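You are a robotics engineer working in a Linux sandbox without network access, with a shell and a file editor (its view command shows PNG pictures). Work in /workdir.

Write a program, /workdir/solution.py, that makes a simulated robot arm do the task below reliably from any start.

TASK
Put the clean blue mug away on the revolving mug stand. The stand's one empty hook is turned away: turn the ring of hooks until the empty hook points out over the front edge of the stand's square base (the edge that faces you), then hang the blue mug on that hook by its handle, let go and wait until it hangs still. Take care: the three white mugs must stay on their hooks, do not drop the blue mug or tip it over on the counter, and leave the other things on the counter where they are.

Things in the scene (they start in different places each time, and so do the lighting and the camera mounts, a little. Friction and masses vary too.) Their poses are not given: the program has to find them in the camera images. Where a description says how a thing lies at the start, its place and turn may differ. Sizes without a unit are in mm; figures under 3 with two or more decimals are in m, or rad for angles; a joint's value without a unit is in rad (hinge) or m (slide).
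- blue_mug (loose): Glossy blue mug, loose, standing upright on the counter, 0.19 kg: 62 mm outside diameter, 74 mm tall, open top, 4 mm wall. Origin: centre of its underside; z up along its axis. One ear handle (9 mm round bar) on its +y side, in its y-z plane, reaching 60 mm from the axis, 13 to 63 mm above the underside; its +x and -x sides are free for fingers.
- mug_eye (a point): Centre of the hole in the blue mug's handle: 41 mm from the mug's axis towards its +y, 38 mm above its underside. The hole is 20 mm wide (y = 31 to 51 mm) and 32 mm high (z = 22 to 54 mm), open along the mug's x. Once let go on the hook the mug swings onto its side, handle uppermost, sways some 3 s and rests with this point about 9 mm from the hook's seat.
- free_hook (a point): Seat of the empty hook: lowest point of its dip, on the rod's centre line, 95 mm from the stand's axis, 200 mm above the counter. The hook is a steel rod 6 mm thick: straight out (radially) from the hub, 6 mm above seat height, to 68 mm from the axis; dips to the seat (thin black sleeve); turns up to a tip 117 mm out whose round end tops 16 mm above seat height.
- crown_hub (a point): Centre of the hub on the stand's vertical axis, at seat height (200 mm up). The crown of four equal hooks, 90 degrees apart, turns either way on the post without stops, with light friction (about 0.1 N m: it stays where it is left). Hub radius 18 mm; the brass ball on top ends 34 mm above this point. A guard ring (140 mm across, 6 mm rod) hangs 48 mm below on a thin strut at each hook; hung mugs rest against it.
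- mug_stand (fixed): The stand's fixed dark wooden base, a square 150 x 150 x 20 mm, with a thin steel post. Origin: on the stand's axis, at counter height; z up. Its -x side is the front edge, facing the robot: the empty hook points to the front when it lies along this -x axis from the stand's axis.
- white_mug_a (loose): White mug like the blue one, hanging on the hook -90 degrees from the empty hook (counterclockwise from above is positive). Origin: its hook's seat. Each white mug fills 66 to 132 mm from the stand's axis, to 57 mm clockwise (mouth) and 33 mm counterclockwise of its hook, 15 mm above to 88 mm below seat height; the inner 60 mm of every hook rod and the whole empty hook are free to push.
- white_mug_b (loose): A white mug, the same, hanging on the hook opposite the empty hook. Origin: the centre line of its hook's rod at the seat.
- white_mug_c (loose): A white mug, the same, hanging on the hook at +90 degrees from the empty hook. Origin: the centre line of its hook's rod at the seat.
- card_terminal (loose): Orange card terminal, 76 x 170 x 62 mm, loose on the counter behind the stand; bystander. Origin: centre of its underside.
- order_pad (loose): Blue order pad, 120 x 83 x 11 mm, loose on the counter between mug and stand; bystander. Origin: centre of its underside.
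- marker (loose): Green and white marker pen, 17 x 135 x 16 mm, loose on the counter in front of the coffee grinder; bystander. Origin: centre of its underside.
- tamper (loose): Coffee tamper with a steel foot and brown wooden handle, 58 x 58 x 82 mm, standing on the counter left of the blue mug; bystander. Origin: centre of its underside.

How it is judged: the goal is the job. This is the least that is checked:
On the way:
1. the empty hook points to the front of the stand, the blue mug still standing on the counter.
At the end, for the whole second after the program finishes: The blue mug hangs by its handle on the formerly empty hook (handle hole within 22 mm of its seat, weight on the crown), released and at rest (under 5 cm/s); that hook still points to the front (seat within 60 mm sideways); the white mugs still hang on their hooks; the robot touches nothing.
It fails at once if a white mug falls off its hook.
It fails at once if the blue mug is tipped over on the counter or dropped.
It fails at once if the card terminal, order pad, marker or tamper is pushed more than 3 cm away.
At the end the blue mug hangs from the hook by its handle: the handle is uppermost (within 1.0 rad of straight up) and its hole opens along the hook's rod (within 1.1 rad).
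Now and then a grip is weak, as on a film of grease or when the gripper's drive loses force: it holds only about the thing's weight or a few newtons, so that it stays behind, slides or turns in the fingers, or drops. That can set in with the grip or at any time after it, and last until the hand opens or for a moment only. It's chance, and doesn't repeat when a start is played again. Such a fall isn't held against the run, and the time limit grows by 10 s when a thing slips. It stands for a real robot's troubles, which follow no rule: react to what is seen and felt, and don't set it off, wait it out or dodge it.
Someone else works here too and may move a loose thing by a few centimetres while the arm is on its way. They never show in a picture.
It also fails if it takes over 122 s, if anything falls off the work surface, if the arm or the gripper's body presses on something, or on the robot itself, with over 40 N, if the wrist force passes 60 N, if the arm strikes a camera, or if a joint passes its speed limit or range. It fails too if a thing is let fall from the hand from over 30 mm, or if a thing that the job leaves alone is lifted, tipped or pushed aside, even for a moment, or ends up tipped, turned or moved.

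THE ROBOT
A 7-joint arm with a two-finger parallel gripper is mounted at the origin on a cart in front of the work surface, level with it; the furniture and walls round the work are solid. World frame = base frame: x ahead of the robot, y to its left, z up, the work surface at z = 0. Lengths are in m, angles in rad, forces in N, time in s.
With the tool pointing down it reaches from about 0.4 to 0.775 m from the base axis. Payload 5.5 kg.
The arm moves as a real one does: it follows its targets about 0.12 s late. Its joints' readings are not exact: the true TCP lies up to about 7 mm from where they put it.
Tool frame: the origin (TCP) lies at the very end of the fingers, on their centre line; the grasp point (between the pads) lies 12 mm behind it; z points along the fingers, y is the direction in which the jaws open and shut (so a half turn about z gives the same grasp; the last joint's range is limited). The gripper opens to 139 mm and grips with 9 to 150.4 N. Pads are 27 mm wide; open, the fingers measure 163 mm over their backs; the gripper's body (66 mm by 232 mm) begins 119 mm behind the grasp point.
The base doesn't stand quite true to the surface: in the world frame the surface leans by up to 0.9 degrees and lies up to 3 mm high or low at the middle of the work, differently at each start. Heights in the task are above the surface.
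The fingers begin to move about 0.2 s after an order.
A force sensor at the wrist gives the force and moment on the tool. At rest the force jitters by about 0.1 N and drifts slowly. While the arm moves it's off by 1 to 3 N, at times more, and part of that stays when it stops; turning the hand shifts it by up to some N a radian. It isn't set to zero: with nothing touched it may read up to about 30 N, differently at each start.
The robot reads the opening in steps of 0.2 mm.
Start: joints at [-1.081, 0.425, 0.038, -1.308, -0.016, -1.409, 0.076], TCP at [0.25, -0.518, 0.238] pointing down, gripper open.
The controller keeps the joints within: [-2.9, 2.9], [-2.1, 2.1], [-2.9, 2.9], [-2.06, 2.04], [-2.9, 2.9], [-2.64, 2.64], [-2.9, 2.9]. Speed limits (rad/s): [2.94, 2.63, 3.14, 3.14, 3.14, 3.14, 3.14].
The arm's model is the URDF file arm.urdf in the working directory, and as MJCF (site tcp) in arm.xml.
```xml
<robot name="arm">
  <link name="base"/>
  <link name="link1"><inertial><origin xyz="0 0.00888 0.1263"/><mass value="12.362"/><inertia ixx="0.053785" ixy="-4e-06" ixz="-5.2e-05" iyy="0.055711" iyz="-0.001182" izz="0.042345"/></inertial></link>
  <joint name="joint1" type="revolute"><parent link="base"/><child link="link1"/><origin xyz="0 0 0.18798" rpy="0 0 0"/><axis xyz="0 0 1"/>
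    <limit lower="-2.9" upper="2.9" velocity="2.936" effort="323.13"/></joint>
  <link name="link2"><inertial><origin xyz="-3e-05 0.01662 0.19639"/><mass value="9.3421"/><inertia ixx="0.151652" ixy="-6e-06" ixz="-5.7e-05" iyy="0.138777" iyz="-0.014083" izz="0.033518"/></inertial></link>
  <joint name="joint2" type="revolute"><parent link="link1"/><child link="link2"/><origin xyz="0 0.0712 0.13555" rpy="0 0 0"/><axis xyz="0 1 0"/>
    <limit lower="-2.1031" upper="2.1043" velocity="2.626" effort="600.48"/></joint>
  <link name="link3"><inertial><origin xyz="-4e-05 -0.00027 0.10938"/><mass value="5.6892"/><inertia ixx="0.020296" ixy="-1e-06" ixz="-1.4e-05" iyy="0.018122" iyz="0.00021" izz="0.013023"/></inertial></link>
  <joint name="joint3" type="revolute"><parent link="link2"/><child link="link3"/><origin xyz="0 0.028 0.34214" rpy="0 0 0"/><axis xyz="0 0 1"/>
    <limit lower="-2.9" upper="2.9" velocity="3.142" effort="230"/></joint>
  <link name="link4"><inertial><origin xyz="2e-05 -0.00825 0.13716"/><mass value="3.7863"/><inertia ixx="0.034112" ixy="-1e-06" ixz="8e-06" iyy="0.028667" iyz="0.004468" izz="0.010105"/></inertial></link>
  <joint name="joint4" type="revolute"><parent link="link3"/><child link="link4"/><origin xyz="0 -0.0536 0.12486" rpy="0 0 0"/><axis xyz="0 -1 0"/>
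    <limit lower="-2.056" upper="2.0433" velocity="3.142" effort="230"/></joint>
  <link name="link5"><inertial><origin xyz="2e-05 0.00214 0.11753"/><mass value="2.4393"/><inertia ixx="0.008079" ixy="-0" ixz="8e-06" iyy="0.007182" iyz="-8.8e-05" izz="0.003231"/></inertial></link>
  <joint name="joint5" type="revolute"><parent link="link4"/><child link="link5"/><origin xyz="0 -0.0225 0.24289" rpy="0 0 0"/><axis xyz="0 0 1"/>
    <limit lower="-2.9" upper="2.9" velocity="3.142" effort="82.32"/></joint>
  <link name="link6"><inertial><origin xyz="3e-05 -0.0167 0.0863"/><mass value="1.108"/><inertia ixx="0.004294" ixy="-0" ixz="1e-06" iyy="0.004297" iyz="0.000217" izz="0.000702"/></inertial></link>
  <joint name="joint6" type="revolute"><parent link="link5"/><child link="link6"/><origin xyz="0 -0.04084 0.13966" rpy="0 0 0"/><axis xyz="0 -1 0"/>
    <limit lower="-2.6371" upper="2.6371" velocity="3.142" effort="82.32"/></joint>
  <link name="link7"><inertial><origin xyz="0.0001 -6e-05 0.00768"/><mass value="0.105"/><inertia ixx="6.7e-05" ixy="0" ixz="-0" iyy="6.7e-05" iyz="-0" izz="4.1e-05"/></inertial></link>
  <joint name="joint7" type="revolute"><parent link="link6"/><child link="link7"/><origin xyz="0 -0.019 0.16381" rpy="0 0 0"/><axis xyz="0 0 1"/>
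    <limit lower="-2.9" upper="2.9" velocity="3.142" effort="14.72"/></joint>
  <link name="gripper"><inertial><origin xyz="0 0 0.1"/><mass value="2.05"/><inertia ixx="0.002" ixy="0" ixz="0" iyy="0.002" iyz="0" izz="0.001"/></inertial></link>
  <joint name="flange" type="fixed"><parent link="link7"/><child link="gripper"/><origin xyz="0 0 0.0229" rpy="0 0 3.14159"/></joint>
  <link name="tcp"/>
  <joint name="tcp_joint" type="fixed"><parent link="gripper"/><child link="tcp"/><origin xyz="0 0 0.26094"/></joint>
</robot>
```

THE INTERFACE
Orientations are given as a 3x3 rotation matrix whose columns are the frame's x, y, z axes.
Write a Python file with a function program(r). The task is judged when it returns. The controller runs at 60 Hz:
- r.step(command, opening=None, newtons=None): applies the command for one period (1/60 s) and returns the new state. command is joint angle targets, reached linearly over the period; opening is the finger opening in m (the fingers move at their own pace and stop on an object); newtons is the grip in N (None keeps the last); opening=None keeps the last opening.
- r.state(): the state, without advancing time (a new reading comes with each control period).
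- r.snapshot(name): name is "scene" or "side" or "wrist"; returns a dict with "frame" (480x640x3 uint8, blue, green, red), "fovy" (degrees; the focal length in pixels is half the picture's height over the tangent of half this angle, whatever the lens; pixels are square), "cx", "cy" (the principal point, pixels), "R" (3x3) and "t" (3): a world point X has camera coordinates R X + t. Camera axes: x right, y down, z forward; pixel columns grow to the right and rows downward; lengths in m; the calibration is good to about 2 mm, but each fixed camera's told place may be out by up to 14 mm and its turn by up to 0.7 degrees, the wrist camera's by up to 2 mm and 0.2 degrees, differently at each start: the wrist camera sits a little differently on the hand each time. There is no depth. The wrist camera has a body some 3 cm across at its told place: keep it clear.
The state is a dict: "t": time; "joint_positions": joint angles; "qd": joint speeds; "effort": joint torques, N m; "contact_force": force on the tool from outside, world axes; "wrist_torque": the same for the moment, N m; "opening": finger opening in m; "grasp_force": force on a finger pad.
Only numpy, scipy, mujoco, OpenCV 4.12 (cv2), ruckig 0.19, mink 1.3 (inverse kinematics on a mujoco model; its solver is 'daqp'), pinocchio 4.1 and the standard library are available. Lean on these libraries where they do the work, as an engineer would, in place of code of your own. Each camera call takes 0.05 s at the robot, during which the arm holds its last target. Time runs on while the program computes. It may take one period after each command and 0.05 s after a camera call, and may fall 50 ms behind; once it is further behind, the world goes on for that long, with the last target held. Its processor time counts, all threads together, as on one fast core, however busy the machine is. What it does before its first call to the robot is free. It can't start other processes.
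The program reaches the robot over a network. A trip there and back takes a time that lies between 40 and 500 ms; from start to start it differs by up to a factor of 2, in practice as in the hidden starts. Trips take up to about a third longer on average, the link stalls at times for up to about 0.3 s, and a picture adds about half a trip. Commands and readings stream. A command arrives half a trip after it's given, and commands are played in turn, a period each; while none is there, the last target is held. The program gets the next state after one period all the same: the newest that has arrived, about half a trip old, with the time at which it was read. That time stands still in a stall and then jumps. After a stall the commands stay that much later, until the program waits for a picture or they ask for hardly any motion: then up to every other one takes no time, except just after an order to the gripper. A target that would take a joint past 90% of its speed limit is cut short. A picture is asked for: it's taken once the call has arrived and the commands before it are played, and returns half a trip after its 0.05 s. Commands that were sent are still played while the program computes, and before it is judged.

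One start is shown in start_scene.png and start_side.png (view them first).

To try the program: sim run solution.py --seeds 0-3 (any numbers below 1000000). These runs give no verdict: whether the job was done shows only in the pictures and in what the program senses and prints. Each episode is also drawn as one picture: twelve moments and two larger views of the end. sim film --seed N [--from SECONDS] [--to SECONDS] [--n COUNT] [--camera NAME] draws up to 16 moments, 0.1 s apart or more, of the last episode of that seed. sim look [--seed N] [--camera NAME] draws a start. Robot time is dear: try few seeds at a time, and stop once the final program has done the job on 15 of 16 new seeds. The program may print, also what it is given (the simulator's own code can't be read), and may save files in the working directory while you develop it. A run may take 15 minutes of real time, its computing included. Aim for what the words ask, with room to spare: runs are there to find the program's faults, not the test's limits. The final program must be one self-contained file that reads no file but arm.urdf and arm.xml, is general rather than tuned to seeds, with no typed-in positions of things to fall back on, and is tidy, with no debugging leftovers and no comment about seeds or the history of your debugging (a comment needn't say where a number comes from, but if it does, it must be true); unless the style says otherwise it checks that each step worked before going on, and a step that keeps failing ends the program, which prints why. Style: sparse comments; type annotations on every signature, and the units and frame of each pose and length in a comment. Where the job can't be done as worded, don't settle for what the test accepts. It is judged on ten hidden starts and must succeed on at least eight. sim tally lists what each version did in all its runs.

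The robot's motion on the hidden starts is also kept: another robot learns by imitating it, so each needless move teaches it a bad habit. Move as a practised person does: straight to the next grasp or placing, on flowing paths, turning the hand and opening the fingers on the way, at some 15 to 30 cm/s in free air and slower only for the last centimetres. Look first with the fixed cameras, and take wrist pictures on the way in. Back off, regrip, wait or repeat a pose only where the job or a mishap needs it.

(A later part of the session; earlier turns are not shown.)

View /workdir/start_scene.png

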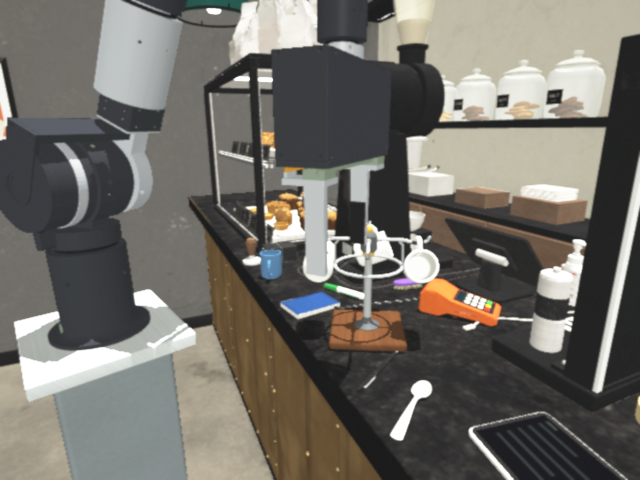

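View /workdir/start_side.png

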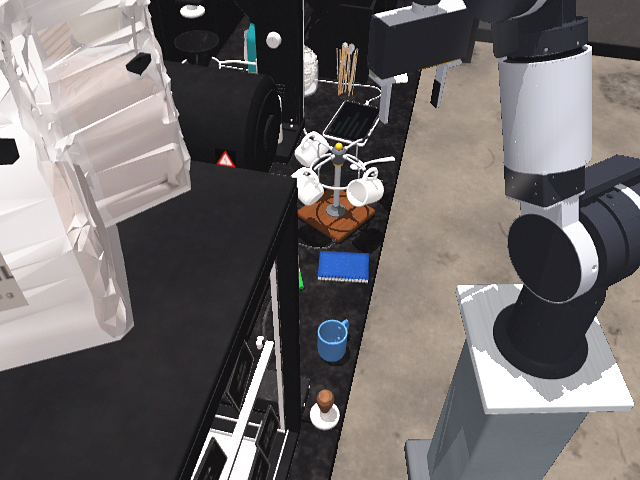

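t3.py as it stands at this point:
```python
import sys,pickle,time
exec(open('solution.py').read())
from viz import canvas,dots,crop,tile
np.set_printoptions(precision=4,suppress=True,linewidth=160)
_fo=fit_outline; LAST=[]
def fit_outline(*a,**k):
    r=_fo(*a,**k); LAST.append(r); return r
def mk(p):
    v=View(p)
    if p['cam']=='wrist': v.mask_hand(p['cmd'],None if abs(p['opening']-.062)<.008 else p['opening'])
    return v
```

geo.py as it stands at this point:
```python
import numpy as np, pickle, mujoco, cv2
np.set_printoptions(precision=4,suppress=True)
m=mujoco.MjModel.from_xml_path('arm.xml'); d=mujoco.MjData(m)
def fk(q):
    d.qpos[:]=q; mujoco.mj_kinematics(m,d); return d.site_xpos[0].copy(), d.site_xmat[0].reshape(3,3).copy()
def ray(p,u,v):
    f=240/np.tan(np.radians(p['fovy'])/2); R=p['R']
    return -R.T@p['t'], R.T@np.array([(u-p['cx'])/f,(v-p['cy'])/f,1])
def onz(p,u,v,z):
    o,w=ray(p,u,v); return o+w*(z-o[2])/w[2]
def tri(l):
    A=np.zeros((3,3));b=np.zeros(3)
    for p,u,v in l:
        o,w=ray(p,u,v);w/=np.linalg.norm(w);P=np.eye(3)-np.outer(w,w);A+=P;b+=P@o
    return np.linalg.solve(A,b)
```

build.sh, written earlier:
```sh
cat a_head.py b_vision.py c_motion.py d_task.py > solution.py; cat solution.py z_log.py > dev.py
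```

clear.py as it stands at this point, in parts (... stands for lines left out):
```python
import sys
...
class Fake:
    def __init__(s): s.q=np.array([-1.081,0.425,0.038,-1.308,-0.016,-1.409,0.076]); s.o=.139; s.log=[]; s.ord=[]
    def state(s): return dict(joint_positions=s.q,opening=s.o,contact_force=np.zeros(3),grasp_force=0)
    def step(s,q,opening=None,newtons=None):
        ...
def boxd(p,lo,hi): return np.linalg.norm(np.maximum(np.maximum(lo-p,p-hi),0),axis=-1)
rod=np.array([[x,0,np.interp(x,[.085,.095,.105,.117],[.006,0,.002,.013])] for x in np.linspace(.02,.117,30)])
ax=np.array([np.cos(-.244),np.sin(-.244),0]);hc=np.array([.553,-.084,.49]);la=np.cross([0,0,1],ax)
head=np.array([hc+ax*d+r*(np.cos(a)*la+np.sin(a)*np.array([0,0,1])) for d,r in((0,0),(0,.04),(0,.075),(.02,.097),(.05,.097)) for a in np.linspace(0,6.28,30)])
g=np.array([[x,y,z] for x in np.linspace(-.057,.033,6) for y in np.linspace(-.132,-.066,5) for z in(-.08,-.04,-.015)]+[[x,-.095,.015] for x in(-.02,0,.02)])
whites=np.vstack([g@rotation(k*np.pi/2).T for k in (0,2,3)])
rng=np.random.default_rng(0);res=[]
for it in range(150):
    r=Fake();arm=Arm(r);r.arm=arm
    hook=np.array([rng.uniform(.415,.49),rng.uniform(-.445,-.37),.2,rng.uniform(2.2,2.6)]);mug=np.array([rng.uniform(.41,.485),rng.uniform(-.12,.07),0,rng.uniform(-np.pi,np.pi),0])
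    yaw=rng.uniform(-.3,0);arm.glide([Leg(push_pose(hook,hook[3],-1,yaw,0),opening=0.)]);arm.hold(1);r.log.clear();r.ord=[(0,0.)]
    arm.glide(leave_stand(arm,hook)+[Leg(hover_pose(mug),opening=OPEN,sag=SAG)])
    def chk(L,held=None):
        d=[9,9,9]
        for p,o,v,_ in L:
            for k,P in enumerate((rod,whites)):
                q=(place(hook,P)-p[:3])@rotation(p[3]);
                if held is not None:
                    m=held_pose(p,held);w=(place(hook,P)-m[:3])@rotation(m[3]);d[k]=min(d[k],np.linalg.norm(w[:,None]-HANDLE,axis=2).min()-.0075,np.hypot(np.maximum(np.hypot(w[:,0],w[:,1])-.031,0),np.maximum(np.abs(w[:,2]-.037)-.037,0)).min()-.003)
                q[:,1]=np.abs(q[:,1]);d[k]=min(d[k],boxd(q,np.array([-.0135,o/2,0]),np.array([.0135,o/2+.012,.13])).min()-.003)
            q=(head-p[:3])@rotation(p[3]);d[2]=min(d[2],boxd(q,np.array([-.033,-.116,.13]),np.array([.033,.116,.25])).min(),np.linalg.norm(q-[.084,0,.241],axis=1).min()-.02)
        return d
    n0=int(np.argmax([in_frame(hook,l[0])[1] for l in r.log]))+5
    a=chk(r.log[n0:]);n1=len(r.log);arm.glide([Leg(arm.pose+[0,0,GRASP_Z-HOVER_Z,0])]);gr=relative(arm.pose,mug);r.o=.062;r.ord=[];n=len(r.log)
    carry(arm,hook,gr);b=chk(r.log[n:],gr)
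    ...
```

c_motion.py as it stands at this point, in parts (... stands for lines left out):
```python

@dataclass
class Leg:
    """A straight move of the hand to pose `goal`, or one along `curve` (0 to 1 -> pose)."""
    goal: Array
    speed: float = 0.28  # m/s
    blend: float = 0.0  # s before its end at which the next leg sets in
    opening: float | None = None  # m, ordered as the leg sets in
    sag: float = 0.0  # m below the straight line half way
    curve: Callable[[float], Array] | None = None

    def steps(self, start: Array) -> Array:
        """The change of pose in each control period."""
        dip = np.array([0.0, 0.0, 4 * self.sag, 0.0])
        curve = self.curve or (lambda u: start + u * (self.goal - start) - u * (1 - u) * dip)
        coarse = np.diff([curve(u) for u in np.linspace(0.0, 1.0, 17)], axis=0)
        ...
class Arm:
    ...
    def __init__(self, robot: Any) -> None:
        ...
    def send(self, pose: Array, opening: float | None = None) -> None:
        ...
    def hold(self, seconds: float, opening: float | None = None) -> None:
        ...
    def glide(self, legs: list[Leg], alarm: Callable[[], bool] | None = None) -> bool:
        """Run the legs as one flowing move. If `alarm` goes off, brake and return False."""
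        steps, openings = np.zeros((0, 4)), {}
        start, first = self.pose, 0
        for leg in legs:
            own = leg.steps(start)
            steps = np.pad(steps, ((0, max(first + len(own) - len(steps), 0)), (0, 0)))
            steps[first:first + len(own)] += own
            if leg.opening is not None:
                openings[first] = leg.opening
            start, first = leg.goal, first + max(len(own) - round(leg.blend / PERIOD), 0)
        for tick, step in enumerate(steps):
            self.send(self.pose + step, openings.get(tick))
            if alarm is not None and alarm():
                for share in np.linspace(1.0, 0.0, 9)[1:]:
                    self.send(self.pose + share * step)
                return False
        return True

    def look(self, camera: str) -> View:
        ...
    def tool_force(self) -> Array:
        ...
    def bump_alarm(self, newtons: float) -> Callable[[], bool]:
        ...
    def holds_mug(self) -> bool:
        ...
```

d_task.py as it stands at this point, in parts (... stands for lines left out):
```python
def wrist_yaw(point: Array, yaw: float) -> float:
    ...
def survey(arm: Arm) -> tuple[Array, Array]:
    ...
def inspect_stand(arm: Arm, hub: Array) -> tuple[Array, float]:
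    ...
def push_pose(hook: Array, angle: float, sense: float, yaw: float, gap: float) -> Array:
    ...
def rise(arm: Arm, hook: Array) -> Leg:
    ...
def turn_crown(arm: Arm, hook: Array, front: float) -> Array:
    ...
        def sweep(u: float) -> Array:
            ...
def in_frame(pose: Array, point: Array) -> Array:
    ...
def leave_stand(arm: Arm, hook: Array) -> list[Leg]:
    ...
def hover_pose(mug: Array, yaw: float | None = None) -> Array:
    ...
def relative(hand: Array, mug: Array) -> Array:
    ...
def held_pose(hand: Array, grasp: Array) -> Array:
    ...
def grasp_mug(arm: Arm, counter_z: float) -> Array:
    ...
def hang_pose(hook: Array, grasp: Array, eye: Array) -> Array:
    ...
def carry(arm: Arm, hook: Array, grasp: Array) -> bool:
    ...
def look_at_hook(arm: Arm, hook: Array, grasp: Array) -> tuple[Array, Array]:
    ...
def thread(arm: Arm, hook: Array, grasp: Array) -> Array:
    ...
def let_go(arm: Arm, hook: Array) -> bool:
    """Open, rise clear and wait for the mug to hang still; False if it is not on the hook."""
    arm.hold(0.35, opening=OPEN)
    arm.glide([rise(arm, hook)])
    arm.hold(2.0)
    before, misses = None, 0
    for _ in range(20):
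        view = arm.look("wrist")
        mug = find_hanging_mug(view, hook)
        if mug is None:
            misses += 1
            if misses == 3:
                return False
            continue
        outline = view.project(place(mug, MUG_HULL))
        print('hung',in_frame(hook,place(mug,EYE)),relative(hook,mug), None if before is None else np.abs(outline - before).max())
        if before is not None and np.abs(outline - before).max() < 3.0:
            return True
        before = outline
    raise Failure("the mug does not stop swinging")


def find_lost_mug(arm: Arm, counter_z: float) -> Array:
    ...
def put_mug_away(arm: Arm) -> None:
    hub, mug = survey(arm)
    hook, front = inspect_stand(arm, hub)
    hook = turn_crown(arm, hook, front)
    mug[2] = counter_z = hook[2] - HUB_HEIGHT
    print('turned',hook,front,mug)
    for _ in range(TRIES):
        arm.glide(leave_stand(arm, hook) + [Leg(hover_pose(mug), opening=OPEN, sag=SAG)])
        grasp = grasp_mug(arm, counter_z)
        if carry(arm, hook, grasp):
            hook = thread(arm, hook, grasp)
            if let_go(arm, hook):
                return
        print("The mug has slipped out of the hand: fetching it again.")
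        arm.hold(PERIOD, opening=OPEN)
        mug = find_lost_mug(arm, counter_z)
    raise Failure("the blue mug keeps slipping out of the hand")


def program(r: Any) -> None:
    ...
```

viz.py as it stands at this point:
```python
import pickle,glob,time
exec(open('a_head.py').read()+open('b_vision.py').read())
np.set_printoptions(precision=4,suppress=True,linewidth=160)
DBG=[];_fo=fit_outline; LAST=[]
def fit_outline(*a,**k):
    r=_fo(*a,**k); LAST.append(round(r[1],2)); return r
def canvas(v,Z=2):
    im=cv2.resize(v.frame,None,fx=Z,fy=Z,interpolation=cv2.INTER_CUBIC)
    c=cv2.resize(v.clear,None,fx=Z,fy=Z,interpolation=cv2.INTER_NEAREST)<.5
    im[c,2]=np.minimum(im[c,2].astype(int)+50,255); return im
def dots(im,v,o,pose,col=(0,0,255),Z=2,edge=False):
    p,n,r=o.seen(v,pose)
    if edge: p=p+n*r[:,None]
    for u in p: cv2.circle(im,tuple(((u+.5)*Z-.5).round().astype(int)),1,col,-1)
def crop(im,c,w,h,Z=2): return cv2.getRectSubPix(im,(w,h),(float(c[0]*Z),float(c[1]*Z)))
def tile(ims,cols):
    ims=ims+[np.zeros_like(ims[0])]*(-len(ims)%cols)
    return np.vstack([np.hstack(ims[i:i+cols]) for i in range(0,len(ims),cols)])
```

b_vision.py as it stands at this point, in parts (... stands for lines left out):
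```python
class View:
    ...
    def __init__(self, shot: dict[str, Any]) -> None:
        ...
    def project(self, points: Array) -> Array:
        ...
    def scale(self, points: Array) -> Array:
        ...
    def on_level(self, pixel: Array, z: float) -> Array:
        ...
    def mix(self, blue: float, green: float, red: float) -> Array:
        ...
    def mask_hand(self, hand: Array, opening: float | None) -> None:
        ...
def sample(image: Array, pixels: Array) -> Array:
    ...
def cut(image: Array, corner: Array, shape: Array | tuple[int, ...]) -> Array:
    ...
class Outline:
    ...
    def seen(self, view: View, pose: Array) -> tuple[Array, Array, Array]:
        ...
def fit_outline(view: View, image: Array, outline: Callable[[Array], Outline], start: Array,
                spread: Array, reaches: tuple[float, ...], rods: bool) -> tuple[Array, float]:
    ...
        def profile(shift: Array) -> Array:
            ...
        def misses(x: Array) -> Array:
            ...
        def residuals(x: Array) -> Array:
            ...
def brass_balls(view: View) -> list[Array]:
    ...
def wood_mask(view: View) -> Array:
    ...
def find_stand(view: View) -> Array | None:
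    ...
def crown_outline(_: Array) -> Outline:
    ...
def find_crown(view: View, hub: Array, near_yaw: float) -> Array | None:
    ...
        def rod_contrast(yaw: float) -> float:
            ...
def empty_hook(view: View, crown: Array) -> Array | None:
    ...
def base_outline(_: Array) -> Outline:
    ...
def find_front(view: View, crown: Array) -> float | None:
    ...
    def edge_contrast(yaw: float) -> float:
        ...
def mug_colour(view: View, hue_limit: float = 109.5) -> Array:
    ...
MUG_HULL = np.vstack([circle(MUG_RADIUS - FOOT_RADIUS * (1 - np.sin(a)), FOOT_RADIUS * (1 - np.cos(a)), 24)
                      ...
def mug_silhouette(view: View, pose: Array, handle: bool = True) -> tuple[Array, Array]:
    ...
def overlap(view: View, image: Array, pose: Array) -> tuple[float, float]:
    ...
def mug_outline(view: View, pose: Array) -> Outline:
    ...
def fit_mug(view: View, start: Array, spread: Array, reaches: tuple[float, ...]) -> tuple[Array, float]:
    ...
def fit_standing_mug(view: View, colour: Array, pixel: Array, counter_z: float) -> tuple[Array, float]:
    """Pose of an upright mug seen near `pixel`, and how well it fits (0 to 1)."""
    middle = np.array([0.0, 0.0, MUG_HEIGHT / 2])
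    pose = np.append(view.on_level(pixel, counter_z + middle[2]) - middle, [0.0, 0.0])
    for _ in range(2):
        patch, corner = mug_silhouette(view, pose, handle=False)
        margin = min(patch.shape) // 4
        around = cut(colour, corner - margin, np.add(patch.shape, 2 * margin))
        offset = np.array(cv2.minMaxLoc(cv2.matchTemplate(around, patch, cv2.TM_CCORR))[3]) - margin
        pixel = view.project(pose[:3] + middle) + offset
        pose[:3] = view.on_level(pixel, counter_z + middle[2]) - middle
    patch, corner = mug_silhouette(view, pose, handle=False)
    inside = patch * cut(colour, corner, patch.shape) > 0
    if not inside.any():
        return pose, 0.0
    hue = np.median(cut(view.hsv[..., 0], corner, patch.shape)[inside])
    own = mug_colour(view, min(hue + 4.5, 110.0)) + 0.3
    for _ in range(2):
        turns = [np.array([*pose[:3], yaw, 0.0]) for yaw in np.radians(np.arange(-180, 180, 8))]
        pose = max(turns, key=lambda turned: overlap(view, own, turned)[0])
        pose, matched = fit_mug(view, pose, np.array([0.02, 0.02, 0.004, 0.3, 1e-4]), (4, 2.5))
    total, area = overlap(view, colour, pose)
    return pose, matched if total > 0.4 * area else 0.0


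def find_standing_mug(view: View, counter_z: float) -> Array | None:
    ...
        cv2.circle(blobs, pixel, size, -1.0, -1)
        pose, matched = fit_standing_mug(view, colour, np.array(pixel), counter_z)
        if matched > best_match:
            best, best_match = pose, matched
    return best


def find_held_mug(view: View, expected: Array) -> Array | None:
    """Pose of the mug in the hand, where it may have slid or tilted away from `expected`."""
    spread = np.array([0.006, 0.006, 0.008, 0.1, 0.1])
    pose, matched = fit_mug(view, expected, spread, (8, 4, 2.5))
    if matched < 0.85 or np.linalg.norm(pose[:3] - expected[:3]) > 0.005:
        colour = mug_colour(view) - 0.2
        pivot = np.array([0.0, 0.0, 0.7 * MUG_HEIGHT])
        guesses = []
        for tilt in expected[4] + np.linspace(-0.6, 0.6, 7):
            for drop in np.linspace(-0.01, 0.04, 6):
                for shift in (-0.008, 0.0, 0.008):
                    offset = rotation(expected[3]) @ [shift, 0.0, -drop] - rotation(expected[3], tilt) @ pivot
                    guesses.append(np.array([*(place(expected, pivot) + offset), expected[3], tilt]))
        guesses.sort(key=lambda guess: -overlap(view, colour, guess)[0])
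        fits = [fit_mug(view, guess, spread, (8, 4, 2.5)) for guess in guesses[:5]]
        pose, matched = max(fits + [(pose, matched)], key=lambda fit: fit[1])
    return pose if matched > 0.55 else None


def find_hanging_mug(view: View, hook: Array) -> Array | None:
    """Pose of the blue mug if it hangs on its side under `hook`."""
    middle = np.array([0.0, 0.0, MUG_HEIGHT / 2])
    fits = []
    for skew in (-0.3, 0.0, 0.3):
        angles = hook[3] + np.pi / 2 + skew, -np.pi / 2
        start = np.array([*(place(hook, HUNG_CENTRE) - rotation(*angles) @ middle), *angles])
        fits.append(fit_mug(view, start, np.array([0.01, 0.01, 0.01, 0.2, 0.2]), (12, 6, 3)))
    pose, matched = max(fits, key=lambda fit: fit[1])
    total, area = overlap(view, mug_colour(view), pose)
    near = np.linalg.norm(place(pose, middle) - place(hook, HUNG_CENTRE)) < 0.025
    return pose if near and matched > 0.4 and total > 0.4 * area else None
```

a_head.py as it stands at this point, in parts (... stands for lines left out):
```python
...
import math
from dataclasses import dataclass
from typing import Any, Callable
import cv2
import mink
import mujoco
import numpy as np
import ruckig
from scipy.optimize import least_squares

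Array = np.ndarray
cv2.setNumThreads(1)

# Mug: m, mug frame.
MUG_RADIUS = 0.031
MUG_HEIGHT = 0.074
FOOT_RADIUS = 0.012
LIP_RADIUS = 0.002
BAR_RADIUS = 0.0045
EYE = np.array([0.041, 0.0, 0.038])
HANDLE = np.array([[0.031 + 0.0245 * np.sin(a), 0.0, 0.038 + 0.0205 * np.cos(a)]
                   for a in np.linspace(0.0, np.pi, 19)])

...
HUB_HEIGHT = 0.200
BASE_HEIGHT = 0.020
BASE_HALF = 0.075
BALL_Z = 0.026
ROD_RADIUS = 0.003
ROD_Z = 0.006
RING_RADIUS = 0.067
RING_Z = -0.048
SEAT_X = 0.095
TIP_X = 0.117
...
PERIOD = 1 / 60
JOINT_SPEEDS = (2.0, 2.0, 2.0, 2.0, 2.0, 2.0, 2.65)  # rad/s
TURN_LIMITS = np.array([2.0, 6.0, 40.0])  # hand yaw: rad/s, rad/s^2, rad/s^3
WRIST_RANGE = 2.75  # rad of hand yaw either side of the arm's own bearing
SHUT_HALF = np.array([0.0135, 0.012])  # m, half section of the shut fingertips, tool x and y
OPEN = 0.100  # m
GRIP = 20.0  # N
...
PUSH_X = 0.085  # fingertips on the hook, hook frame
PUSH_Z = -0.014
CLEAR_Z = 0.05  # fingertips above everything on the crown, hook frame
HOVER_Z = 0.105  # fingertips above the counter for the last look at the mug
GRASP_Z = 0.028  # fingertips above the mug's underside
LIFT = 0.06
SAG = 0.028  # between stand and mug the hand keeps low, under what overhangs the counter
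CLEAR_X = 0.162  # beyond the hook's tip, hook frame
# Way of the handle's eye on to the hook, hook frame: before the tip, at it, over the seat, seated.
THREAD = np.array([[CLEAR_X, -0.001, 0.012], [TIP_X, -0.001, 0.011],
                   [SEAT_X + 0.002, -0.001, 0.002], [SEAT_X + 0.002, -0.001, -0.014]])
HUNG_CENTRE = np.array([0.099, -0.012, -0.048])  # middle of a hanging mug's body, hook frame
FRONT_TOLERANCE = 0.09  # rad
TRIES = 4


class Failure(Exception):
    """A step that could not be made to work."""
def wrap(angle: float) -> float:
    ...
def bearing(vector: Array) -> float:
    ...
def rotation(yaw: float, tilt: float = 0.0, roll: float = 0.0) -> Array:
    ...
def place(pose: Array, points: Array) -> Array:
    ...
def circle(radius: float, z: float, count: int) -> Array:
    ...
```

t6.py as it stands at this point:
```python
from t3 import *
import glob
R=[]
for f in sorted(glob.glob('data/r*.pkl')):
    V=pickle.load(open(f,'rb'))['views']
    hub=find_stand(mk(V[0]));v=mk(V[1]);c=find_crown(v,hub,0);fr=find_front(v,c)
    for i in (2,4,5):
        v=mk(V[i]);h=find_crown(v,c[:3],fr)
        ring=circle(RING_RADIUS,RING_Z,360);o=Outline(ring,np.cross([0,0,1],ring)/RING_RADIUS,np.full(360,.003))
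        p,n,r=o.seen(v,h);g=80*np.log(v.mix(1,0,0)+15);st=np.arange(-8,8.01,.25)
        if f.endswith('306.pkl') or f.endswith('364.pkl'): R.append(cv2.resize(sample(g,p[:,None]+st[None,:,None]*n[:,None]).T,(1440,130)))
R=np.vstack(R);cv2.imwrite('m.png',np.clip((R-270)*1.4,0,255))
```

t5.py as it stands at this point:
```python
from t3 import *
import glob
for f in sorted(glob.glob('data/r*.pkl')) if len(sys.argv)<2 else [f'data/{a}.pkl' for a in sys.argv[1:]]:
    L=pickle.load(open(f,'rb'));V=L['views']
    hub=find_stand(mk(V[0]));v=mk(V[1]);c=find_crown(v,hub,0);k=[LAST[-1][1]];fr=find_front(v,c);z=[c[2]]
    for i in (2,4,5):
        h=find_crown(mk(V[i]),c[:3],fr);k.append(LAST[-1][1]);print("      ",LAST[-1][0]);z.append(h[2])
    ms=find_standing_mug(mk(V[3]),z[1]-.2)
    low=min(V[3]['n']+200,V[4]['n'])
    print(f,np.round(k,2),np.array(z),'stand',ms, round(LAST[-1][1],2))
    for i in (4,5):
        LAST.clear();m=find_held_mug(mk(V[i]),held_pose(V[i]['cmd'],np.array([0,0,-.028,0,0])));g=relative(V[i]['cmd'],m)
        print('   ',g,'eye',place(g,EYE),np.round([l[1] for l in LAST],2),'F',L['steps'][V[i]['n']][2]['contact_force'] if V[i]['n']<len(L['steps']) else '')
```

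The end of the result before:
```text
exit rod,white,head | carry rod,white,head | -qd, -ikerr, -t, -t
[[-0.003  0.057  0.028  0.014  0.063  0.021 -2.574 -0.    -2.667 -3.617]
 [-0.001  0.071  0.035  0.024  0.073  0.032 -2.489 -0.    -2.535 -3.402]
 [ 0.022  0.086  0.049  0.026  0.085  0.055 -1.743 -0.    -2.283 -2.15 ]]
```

```bash
cd /workdir; sed -i 's/^    carry(arm,hook,gr);/    if a[0]<.004:\n        i=n0+int(np.argmin([chk([l])[0] for l in r.log[n0:n1]]));print(hook,mug,i,n0,in_frame(hook,r.log[i][0]),r.log[i][0][3],r.log[i][1])\n&/' clear.py; python clear.py
```

```text
[ 0.47  -0.404  0.2    2.574] [ 0.471 -0.119  0.     2.246  0.   ] 58 38 [ 0.16  -0.026 -0.025] 0.21794729802544222 0.09249999999999999
[ 0.466 -0.396  0.2    2.475] [ 0.439 -0.094  0.     1.392  0.   ] 56 38 [ 0.173 -0.028 -0.03 ] 0.2109333998487133 0.0851
[ 0.438 -0.409  0.2    2.556] [ 0.48  -0.052  0.     0.449  0.   ] 59 37 [ 0.162 -0.046 -0.027] -0.06441091915845457 0.09619999999999998
[ 0.446 -0.39   0.2    2.484] [ 0.48  -0.098  0.     1.439  0.   ] 54 38 [ 0.16  -0.021 -0.022] 0.24622418373107008 0.0777
[ 0.456 -0.4    0.2    2.539] [ 0.421 -0.043  0.     2.576  0.   ] 59 38 [ 0.175 -0.03  -0.023] 0.2619200480342483 0.09619999999999998
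[ 0.426 -0.395  0.2    2.486] [ 0.423 -0.045  0.     2.578  0.   ] 56 38 [ 0.171 -0.02  -0.018] 0.31241564402148836 0.0851
[ 0.43  -0.402  0.2    2.441] [ 0.482 -0.106  0.    -0.     0.   ] 58 38 [ 0.159 -0.038 -0.031] -0.058685173073792146 0.09249999999999999
[ 0.468 -0.383  0.2    2.593] [ 0.473 -0.039  0.     3.014  0.   ] 55 38 [ 0.164 -0.02  -0.016] 0.4029850008599506 0.0814
[ 0.432 -0.396  0.2    2.306] [ 0.475 -0.069  0.     1.089  0.   ] 54 38 [ 0.172 -0.02  -0.021] 0.09054759632281748 0.0777
[ 0.432 -0.424  0.2    2.571] [ 0.441 -0.047  0.     0.699  0.   ] 58 38 [ 0.169 -0.04  -0.025] 0.05750154342266631 0.09249999999999999
[ 0.466 -0.396  0.2    2.475] [ 0.454 -0.098  0.     1.063  0.   ] 57 38 [ 0.17  -0.035 -0.033] 0.03849813452234169 0.08879999999999999
[ 0.465 -0.389  0.2    2.266] [ 0.462 -0.052  0.     2.608  0.   ] 55 38 [ 0.177 -0.006 -0.017] 0.3382137415313935 0.0814
[ 0.43  -0.403  0.2    2.439] [ 0.474 -0.031  0.     2.073  0.   ] 54 38 [ 0.169 -0.022 -0.016] 0.1958849170667069 0.0777
[ 0.416 -0.437  0.2    2.264] [ 0.437 -0.118  0.     2.701  0.   ] 57 38 [ 0.174 -0.013 -0.021] 0.25032697428132555 0.08879999999999999
[ 0.448 -0.37   0.2    2.543] [ 0.457 -0.083  0.     1.181  0.   ] 55 38 [ 0.16  -0.026 -0.026] 0.184079446387107 0.0814
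[ 0.451 -0.404  0.2    2.317] [ 0.444 -0.111  0.     1.945  0.   ] 53 38 [ 0.172 -0.008 -0.02 ] 0.3168783210080616 0.07400000000000001
[ 0.446 -0.378  0.2    2.544] [ 0.45  -0.048  0.     1.338  0.   ] 56 38 [ 0.166 -0.03  -0.025] 0.1950483402350418 0.0851
[ 0.466 -0.382  0.2    2.431] [ 0.449 -0.022  0.     2.444  0.   ] 57 38 [ 0.178 -0.022 -0.021] 0.28467991853335833 0.08879999999999999
[ 0.422 -0.427  0.2    2.522] [ 0.473 -0.046  0.     1.974  0.   ] 56 37 [ 0.165 -0.033 -0.019] 0.14952231443069586 0.0851
[ 0.442 -0.402  0.2    2.401] [ 0.457 -0.105  0.     1.695  0.   ] 55 38 [ 0.168 -0.025 -0.027] 0.14791425873984915 0.0814
[ 0.421 -0.394  0.2    2.52 ] [ 0.458 -0.054  0.     0.376  0.   ] 60 37 [ 0.163 -0.05  -0.032] -0.1324831363658093 0.09989999999999997
exit rod,white,head | carry rod,white,head | -qd, -ikerr, -t, -t
[[-0.003  0.057  0.028  0.014  0.063  0.021 -2.574 -0.    -2.667 -3.617]
 [-0.001  0.071  0.035  0.024  0.073  0.032 -2.489 -0.    -2.535 -3.402]
 [ 0.022  0.086  0.049  0.026  0.085  0.055 -1.743 -0.    -2.283 -2.15 ]]
```

```bash
cd /workdir; python - <<'E'
s=open('c_motion.py').read()
s=s.replace("    opening: float | None = None  # m, ordered as the leg sets in\n","    opening: float | None = None  # m\n    opening_after: float = 0.0  # s into the leg\n")
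s=s.replace("openings[first] = leg.opening","openings[first + min(round(leg.opening_after / PERIOD), len(own) - 1)] = leg.opening")
open('c_motion.py','w').write(s)
s=open('clear.py').read()
s=s.replace("opening=OPEN,sag=SAG","opening=OPEN,opening_after=.5,sag=SAG")
open('clear.py','w').write(s)
s=open('d_task.py').read()
s=s.replace("        arm.glide(leave_stand(arm, hook) + [Leg(hover_pose(mug), opening=OPEN, sag=SAG)])","        fetch = Leg(hover_pose(mug), opening=OPEN, opening_after=0.5, sag=SAG)\n        arm.glide(leave_stand(arm, hook) + [fetch])")
a=s.index("    before, misses = None, 0");b=s.index('    raise Failure("the mug does not stop')
s=s[:a]+'''    before, misses = None, 0
    for _ in range(20):
        view = arm.look("wrist")
        if not hangs_on(view, hook):
            misses += 1
            if misses == 3:
                return False
            continue
        print('stir',None if before is None else stir(before, view, hook))
        if before is not None and stir(before, view, hook) < 0.04:
            return True
        before = view
'''+s[b:]
open('d_task.py','w').write(s)
s=open('b_vision.py').read()
a=s.index("def find_hanging_mug")
s=s[:a]+'''def hanging_pose(hook: Array, skew: float = 0.0) -> Array:
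    angles = hook[3] + np.pi / 2 + skew, -np.pi / 2
    return np.array([*(place(hook, HUNG_CENTRE) - rotation(*angles) @ MUG_MIDDLE), *angles])


def hangs_on(view: View, hook: Array) -> bool:
    """Whether the blue mug is seen on its side under `hook`."""
    spread = np.array([0.008, 0.008, 0.002, 0.2, 0.03])
    fits = [fit_mug(view, hanging_pose(hook, skew), spread, (12, 6, 3)) for skew in (-0.25, 0.0, 0.25)]
    pose, matched = max(fits, key=lambda fit: fit[1])
    total, area = overlap(view, mug_colour(view), pose)
    near = np.linalg.norm(place(pose, MUG_MIDDLE) - place(hook, HUNG_CENTRE)) < 0.025
    return bool(near and matched > 0.4 and total > 0.4 * area)


def stir(before: View, after: View, hook: Array) -> float:
    """The share of the hanging mug's area that differs between two pictures from one place."""
    patch, corner = mug_silhouette(after, hanging_pose(hook))
    old, new = (cut(view.mix(-0.5, 1.5, -1.0), corner, patch.shape) for view in (before, after))
    contrast = np.median(new[patch > 0])
    return float(np.sum(np.abs(new - old) > 0.5 * contrast) / patch.sum())

'''
s=s.replace("    middle = np.array([0.0, 0.0, MUG_HEIGHT / 2])\n","").replace("middle[2]","MUG_MIDDLE[2]").replace("- middle","- MUG_MIDDLE").replace("+ middle","+ MUG_MIDDLE")
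a=s.index("def find_held_mug");b=s.index("def hanging_pose")
s=s[:a]+'''def find_held_mug(view: View, expected: Array) -> Array | None:
    """Pose of the mug in the hand, where it may have slid, tilted or twisted from `expected`."""
    colour = mug_colour(view) - 0.2
    spread = np.array([0.006, 0.006, 0.008, 0.1, 0.1])
    pivot = np.array([0.0, 0.0, 0.7 * MUG_HEIGHT])

    def cover(pose: Array) -> float:
        return overlap(view, colour, pose)[0]

    def settle(guess: Array) -> tuple[Array, float]:
        twisted = max((guess + [0, 0, 0, twist, 0] for twist in np.linspace(-0.6, 0.6, 13)), key=cover)
        return fit_mug(view, twisted, spread, (8, 4, 2.5))

    def slipped(shift: float, drop: float, tilt: float) -> Array:
        held = place(expected, pivot) + rotation(expected[3]) @ [shift, 0.0, -drop]
        return np.array([*(held - rotation(expected[3], tilt) @ pivot), expected[3], tilt])

    pose, matched = settle(expected)
    if matched < 0.7 or np.linalg.norm(pose[:3] - expected[:3]) > 0.008:
        guesses = [slipped(shift, drop, expected[4] + tilt) for shift in (-0.008, 0.0, 0.008)
                   for drop in np.linspace(-0.01, 0.04, 6) for tilt in np.linspace(-0.6, 0.6, 7)]
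        fits = [settle(guess) for guess in sorted(guesses, key=cover)[-5:]] + [(pose, matched)]
        pose, matched = max(fits, key=lambda fit: fit[1])
    return pose if matched > 0.5 else None


'''+s[b:]
open('b_vision.py','w').write(s)
s=open('a_head.py').read()
s=s.replace("FOOT_RADIUS =","MUG_MIDDLE = np.array([0.0, 0.0, MUG_HEIGHT / 2])\nFOOT_RADIUS =").replace("[0.099, -0.012, -0.048]","[0.101, -0.006, -0.048]")
open('a_head.py','w').write(s)
E
sh build.sh; python clear.py
cat > t8.py <<'E'
from t3 import *
import glob
for f in sorted(glob.glob('data/r*.pkl')) if len(sys.argv)<2 else [f'data/{a}.pkl' for a in sys.argv[1:]]:
    L=pickle.load(open(f,'rb'));V=L['views']
    hub=find_stand(mk(V[0]));v=mk(V[1]);c=find_crown(v,hub,0);fr=find_front(v,c);h=find_crown(mk(V[5]),c[:3],fr)
    print(f)
    for i in (4,5):
        LAST.clear();t=time.process_time();m=find_held_mug(mk(V[i]),held_pose(V[i]['cmd'],np.array([0,0,-.028,0,0])));g=relative(V[i]['cmd'],m)
        print('   ',g,'eye',place(g,EYE),np.round([l[1] for l in LAST],2),round(time.process_time()-t,2))
    out=[];b=None
    for p in V[6:]:
        if p['cam']!='wrist' or p['opening']<.08: continue
        v=mk(p);LAST.clear();k=hangs_on(v,h);m,q=max(LAST,key=lambda l:l[1]);out.append((k,round(q,2),None if b is None else round(stir(b,v,h),3)));b=v
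    if out: print('   ',out,in_frame(h,place(m,MUG_MIDDLE)),'empty:',hangs_on(mk(V[2]),h),hangs_on(mk(V[1]),h))
E
python t8.py
```

```text
exit rod,white,head | carry rod,white,head | -qd, -ikerr, -t, -t
[[ 0.023  0.057  0.028  0.014  0.063  0.021 -2.574 -0.    -2.667 -3.617]
 [ 0.025  0.079  0.035  0.024  0.073  0.032 -2.489 -0.    -2.535 -3.402]
 [ 0.033  0.094  0.049  0.026  0.085  0.055 -1.743 -0.    -2.283 -2.15 ]]
data/r14684394364.pkl
    [-0.0016  0.0013 -0.0272 -0.0008  0.0389] eye [0.0408 0.0013 0.0092] [0.92] 0.01
    [-0.0011  0.0007 -0.0268 -0.0018  0.0348] eye [0.0412 0.0007 0.0098] [0.81] 0.01
    [(True, 0.46, None), (True, 0.47, 0.379), (True, 0.56, 0.246), (True, 0.64, 0.093), (True, 0.67, 0.04), (True, 0.65, 0.03), (True, 0.72, 0.0), (True, 0.76, 0.001), (True, 0.73, 0.0)] [ 0.1008 -0.0054 -0.0473] empty: False False
data/r14851936306.pkl
    [-0.001  -0.0007 -0.0236 -0.009   0.0679] eye [ 0.0425 -0.0011  0.0115] [0.81] 0.01
    [-0.0004 -0.0007 -0.0229  0.0008  0.0497] eye [ 0.0424 -0.0006  0.013 ] [0.86] 0.01
data/r14858254071.pkl
    [ 0.0007 -0.0016 -0.0282  0.0062  0.0048] eye [ 0.0419 -0.0014  0.0096] [0.74] 0.01
    [-0.0005 -0.0011 -0.0263 -0.0025  0.0313] eye [ 0.0417 -0.0012  0.0104] [0.77] 0.01
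    [(True, 0.75, None), (True, 0.73, 0.06), (True, 0.78, 0.0), (True, 0.73, 0.0), (True, 0.75, 0.0)] [ 0.0997 -0.0061 -0.0467] empty: False False
data/r14859268669.pkl
    [-0.0004 -0.0007 -0.0248  0.0169  0.0316] eye [0.0417 0.0001 0.0119] [0.88] 0.01
    [-0.0008 -0.0006 -0.0255 -0.0023  0.0418] eye [ 0.0418 -0.0007  0.0108] [0.76] 0.01
    [(True, 0.71, None), (True, 0.74, 0.066), (True, 0.7, 0.016), (True, 0.67, 0.002)] [ 0.1006 -0.0052 -0.0478] empty: False False
data/r14861442386.pkl
    [-0.0017 -0.0012 -0.0323 -0.0018  0.0404] eye [ 0.0408 -0.0013  0.004 ] [0.85] 0.01
    [-0.0024 -0.0011 -0.0314 -0.0034  0.0427] eye [ 0.0402 -0.0013  0.0048] [0.9] 0.01
    [(True, 0.73, None), (True, 0.74, 0.154), (True, 0.71, 0.044), (True, 0.75, 0.012)] [ 0.1004 -0.0063 -0.0467] empty: False False
data/r15004167485.pkl
    [-0.0014 -0.0003 -0.0293  0.0082  0.0345] eye [0.0409 0.     0.0072] [0.89] 0.01
    [-0.0012 -0.0004 -0.0295  0.003   0.0353] eye [ 0.0411 -0.0003  0.0071] [0.8] 0.01
    [(True, 0.67, None), (True, 0.61, 0.019), (True, 0.63, 0.001)] [ 0.1001 -0.0048 -0.0467] empty: False False
data/r15004984135.pkl
    [ 0.0002 -0.0011 -0.0225  0.0113  0.0335] eye [ 0.0425 -0.0007  0.0141] [0.77] 0.01
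    [ 0.001  -0.0009 -0.0238  0.0011  0.0159] eye [ 0.0426 -0.0009  0.0135] [0.81] 0.01
    [(True, 0.71, None), (True, 0.75, 0.05), (True, 0.74, 0.0), (True, 0.66, 0.0)] [ 0.1017 -0.0049 -0.0457] empty: False False
data/r15015208903.pkl
    [-0.0012 -0.0015 -0.0264  0.005   0.0243] eye [ 0.0408 -0.0013  0.0106] [0.83] 0.01
    [ 0.0001 -0.0016 -0.027   0.0007  0.0118] eye [ 0.0415 -0.0015  0.0105] [0.72] 0.01
    [(True, 0.75, None), (True, 0.67, 0.065)] [ 0.1006 -0.0039 -0.0478] empty: False False
data/r15016158553.pkl
    [-0.0026  0.     -0.0286  0.0036  0.0438] eye [0.04   0.0002 0.0076] [0.89] 0.01
    [-0.0022 -0.0003 -0.0261  0.0049  0.0317] eye [ 0.0399 -0.      0.0106] [0.75] 0.01
    [(True, 0.71, None), (True, 0.72, 0.0), (True, 0.72, 0.006), (True, 0.68, 0.0), (True, 0.72, 0.0)] [ 0.0995 -0.0044 -0.0478] empty: False False
data/r15036173471.pkl
    [ 0.0027  0.0001 -0.026  -0.189  -0.0148] eye [ 0.0424 -0.0075  0.0126] [0.65 0.66 0.71 0.76 0.73 0.65] 0.08
    [ 0.0021  0.001  -0.0245 -0.1898  0.0015] eye [ 0.0424 -0.0068  0.0135] [0.87] 0.01
    [(True, 0.69, None), (True, 0.66, 0.0), (True, 0.7, 0.0), (True, 0.71, 0.001), (True, 0.71, 0.0)] [ 0.1005 -0.0054 -0.0472] empty: False False
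data/r15039721353.pkl
    [ 0.0001 -0.0016 -0.0286  0.0026  0.0119] eye [ 0.0416 -0.0015  0.0089] [0.84] 0.01
    [-0.0013 -0.0019 -0.0312  0.0043 -0.0132] eye [ 0.0392 -0.0017  0.0074] [0.71] 0.01
    [(True, 0.68, None), (True, 0.66, 0.004), (True, 0.74, 0.0)] [ 0.1005 -0.0057 -0.0468] empty: False False
```

```bash
cd /workdir; sed -i '/^_fo=fit_outline/,$d' z_log.py; sh build.sh; sim run dev.py --seeds 12-19 | grep -v drawn
```

```text
seed 12: ran (21.0 s, 0.05 s of it while the program computed)
  peaks (forces smoothed over 0.04 s; joint_speed as a share of its limit): {'wrist_N': 4.25, 'joint_speed': 0.55}
  printed:
    turned [ 0.4305 -0.3782  0.2044  2.2869] 2.2966738322025586 [ 0.4416 -0.0395  0.0044  1.1437  0.    ]
    miss [ 0.002  -0.0007 -0.0051] [-0.0008 -0.0004 -0.0246  0.0048  0.0352] [ 0.4309 -0.3772  0.2047  2.2831] [ 0.0936 -0.3996 -0.3388]
    stir None
    stir 0.0
    The blue mug hangs still on the front hook.
    data/r15264509232.pkl [0.4, 2.1, 5.0, 7.7, 12.8, 14.9, 18.8, 19.4]
seed 13: ran (21.71 s)
  peaks (forces smoothed over 0.04 s; joint_speed as a share of its limit): {'wrist_N': 4.85, 'joint_speed': 0.63}; upsets: ['blue_mug was moved 32 mm at 7.0 s']
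  printed:
    turned [ 0.4469 -0.4354  0.2015  2.3597] 2.338743543539195 [ 0.4175 -0.1085  0.0015 -1.6257  0.    ]
    miss [ 0.0014 -0.0017 -0.006 ] [-0.0016 -0.0018 -0.0273 -0.003   0.0448] [ 0.4473 -0.4317  0.2017  2.3596] [ 1.2696  0.2201 -2.1571]
    stir None
    stir 0.04873461012311901
    stir 0.0011969904240766074
    The blue mug hangs still on the front hook.
    data/r15268199848.pkl [0.5, 2.2, 5.5, 8.2, 12.5, 14.8, 18.7, 19.5, 20.2]
seed 14: ran (21.28 s, 0.06 s of it while the program computed)
  peaks (forces smoothed over 0.04 s; joint_speed as a share of its limit): {'wrist_N': 4.53, 'joint_speed': 0.58}
  printed:
    turned [ 0.4558 -0.414   0.2019  2.5114] 2.49967956496899 [ 0.4868  0.0547  0.0019 -2.0612 -0.    ]
    miss [ 0.001  -0.0015 -0.0051] [-0.0007 -0.0013 -0.0269 -0.0033  0.0348] [ 0.4579 -0.4113  0.2024  2.505 ] [-0.2988 -0.185  -0.069 ]
    stir None
    stir 0.0
    The blue mug hangs still on the front hook.
    data/r15264843888.pkl [0.3, 2.1, 5.5, 8.7, 13.3, 15.5, 19.2, 19.8]
seed 15: ran (20.72 s, 0.06 s of it while the program computed)
  peaks (forces smoothed over 0.04 s; joint_speed as a share of its limit): {'wrist_N': 4.83, 'joint_speed': 0.44}
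  printed:
    turned [ 0.4517 -0.3878  0.1972  2.2539] 2.2579469498966147 [ 0.4451  0.0538 -0.0028 -0.2176 -0.    ]
    miss [ 0.0018 -0.0022 -0.0055] [-0.001   0.001  -0.0249 -0.0003  0.0256] [ 0.4538 -0.3895  0.197   2.2492] [ 1.1106 -0.0436 -3.0735]
    stir None
    stir 0.041191489361702124
    stir 0.018042553191489362
    The blue mug hangs still on the front hook.
    data/r15278752856.pkl [0.3, 2.0, 4.9, 8.0, 12.4, 14.5, 18.1, 18.6, 19.2]
seed 16: ran (22.29 s, 0.05 s of it while the program computed)
  peaks (forces smoothed over 0.04 s; joint_speed as a share of its limit): {'wrist_N': 4.03, 'joint_speed': 0.58}; upsets: ['blue_mug was moved 20 mm at 7.5 s']
  printed:
    turned [ 0.4456 -0.409   0.2066  2.3571] 2.3469080517702854 [ 0.4472 -0.0423  0.0066 -1.6249 -0.    ]
    miss [ 0.0012 -0.001  -0.0036] [-0.0013 -0.0006 -0.0263  0.0019  0.0661] [ 0.4489 -0.4072  0.2065  2.3577] [ 0.1258 -0.1817 -0.1475]
    stir None
    stir 0.08501194947080914
    stir 0.026800955957664734
    The blue mug hangs still on the front hook.
    data/r15304063553.pkl [0.4, 2.2, 5.8, 8.8, 13.3, 15.5, 19.4, 20.0, 20.7]
seed 17: ran (21.24 s, 0.15 s of it while the program computed)
  peaks (forces smoothed over 0.04 s; joint_speed as a share of its limit): {'wrist_N': 6.11, 'joint_speed': 0.78}
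  printed:
    turned [ 0.4592 -0.4292  0.2003  2.3507] 2.353105861503078 [ 0.4555 -0.0786  0.0003  3.0474 -0.    ]
    miss [ 0.0018  0.0006 -0.0039] [ 0.0001 -0.0003 -0.0287 -0.3361 -0.0023] [ 0.4585 -0.4288  0.2     2.3377] [ 0.6511  0.6665 -7.8737]
    stir None
    stir 0.06616126809097174
    stir 0.02532736044107512
    The blue mug hangs still on the front hook.
    data/r15298614377.pkl [0.3, 2.0, 5.2, 8.3, 12.6, 14.8, 18.5, 19.1, 19.7]
seed 18: ran (21.82 s, 0.05 s of it while the program computed)
  peaks (forces smoothed over 0.04 s; joint_speed as a share of its limit): {'wrist_N': 4.11, 'joint_speed': 0.56}; upsets: ['blue_mug was moved 35 mm at 7.0 s']
  printed:
    turned [ 0.435  -0.3944  0.2025  2.2994] 2.273035660296673 [ 0.4363 -0.0253  0.0025  2.2001  0.    ]
    miss [ 0.002  -0.     -0.0041] [-0.0026 -0.0011 -0.0291  0.0041  0.0569] [ 0.4381 -0.391   0.2023  2.296 ] [-0.0914  0.2627  0.0577]
    stir None
    stir 0.03650008528057309
    The blue mug hangs still on the front hook.
    data/r15308713520.pkl [0.4, 2.1, 5.4, 8.1, 14.0, 16.0, 19.8, 20.3]
seed 19: ran (21.78 s, 0.05 s of it while the program computed)
  peaks (forces smoothed over 0.04 s; joint_speed as a share of its limit): {'wrist_N': 3.79, 'joint_speed': 0.68}
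  printed:
    turned [ 0.4376 -0.3816  0.199   2.2576] 2.262409704402743 [ 0.4728  0.0389 -0.001  -2.056   0.    ]
    miss [ 0.001  -0.0014 -0.0035] [-0.001   0.0002 -0.0236  0.005   0.0421] [ 0.4397 -0.3812  0.1988  2.2619] [ 0.0153 -0.2444 -0.2742]
    stir None
    stir 0.008058984910836762
    The blue mug hangs still on the front hook.
    data/r15317421429.pkl [0.4, 2.4, 5.6, 8.8, 13.4, 15.7, 19.5, 20.2]
8 run
```

```bash
cd /workdir; cat > t9.py <<'E'
from t3 import *
from geo import fk
for f,t in [('r15268199848',7.0),('r15304063553',7.5),('r15308713520',7.0),('r14861442386',6.6),('r14851936306',6.5),('r15016158553',7.2),('r15015208903',8.2)]:
    L=pickle.load(open(f'data/{f}.pkl','rb'));m=find_standing_mug(mk(L['views'][0]),0);m2=find_standing_mug(mk(L['views'][3]),0)
    s=min(L['steps'],key=lambda x:abs(x[2]['t']-t))[2];p=fk(s['joint_positions'])[0];print(p,m,m2,np.linalg.norm(p-m[:3]-[0,0,.037]).round(3))
import glob
for f in sorted(glob.glob('data/r*.pkl')):
    L=pickle.load(open(f,'rb'));S=[s for q,o,s in L['steps'][L['views'][3]['n']:L['views'][5]['n']]]
    g=np.array([s['grasp_force'] for s in S]);o=np.array([s['opening'] for s in S]);i=np.argmax(g>0)
    print(f,g[i:i+4],g[i+5:].min(),o[i+5:].min(),o[i+5:].max())
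E
python t9.py
```

View /workdir/pics/film_23_17.png

```text
[ 0.3384 -0.2813  0.1674] [ 0.4175 -0.1085  0.0004 -1.6257  0.    ] [ 0.4144 -0.1245  0.0021 -1.5602  0.    ] 0.23
[ 0.3539 -0.2283  0.1636] [ 0.4472 -0.0423  0.0005 -1.6249 -0.    ] [ 0.4621 -0.0258  0.001  -1.6218  0.    ] 0.243
[ 0.3573 -0.1871  0.1486] [ 0.4363 -0.0253  0.0006  2.2001  0.    ] [ 0.4734 -0.0216  0.0058  2.1966  0.    ] 0.212
[ 0.3749 -0.2351  0.1532] [ 0.4525 -0.0851 -0.0046 -1.2907 -0.    ] [ 0.4557 -0.108   0.0051 -1.2643  0.    ] 0.208
[ 0.3403 -0.193   0.1538] [ 0.436   0.0517  0.0004 -2.0992 -0.    ] [ 0.4342  0.037  -0.0034 -2.1071  0.    ] 0.287
[ 0.3925 -0.1441  0.1379] [ 0.4523 -0.052   0.0014  0.2301 -0.    ] [ 0.4732 -0.0143  0.0006  0.2208  0.    ] 0.148
[ 0.4063 -0.1622  0.1442] [ 0.4576 -0.0072 -0.0037  2.0395  0.    ] [ 0.4424 -0.0375 -0.0005  2.0341  0.    ] 0.197
data/r14684394364.pkl [23.467  24.9999 25.0004 24.9948] 24.962184849428013 0.0598 0.0598
data/r14851936306.pkl [24.9768 24.9594 24.9676 24.9687] 24.957949374220334 0.0598 0.0598
data/r14858254071.pkl [ 0.2562 24.9781 24.9843 24.9688] 24.9309171353525 0.0598 0.0598
data/r14859268669.pkl [ 0.4308 30.2084 25.0014 25.0005] 24.965875979778502 0.059570000000000005 0.059570000000000005
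data/r14861442386.pkl [ 1.6219 24.9296 24.9398 24.9389] 24.916201784243555 0.0598 0.0598
data/r15004167485.pkl [31.712  24.9959 24.9983 24.9915] 21.595120020210743 0.0598 0.0598
data/r15004984135.pkl [ 0.0019 24.8897 24.9807 24.9847] 24.9550663404807 0.059570000000000005 0.0598
data/r15015208903.pkl [ 3.3339 30.1991 24.978  24.978 ] 24.95020810099959 0.0598 0.0598
data/r15016158553.pkl [ 0.0076 24.9422 24.9985 24.9925] 24.964773361016235 0.0598 0.0598
data/r15036173471.pkl [26.6346 24.9802 24.98   24.9776] 24.970845974748954 0.06164 0.06164
data/r15039721353.pkl [31.6017 24.9599 24.9715 24.9689] 24.955313992104493 0.0598 0.0598
data/r15264509232.pkl [19.9947 19.9755 19.9744 19.9723] 19.929552714274905 0.06003 0.06003
data/r15264843888.pkl [ 3.8148 19.8347 19.96   19.9666] 19.964821272806148 0.0598 0.0598
data/r15268199848.pkl [ 1.1556 27.4142 19.8816 19.9858] 19.978362639667466 0.0598 0.0598
data/r15278752856.pkl [ 1.6102 25.9889 19.9857 19.9693] 19.933645399287343 0.0598 0.0598
data/r15298614377.pkl [20.0172 19.9883 19.9889 19.9898] 19.980576429516077 0.0621 0.0621
data/r15304063553.pkl [19.9024 19.9686 19.9786 19.9754] 19.973732049402315 0.0598 0.0598
data/r15308713520.pkl [ 2.7926 20.0021 19.9701 19.9699] 19.922873578781264 0.06003 0.06003
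data/r15317421429.pkl [19.9174 19.9794 19.9821 19.9836] 19.980819761840394 0.0598 0.0598
```

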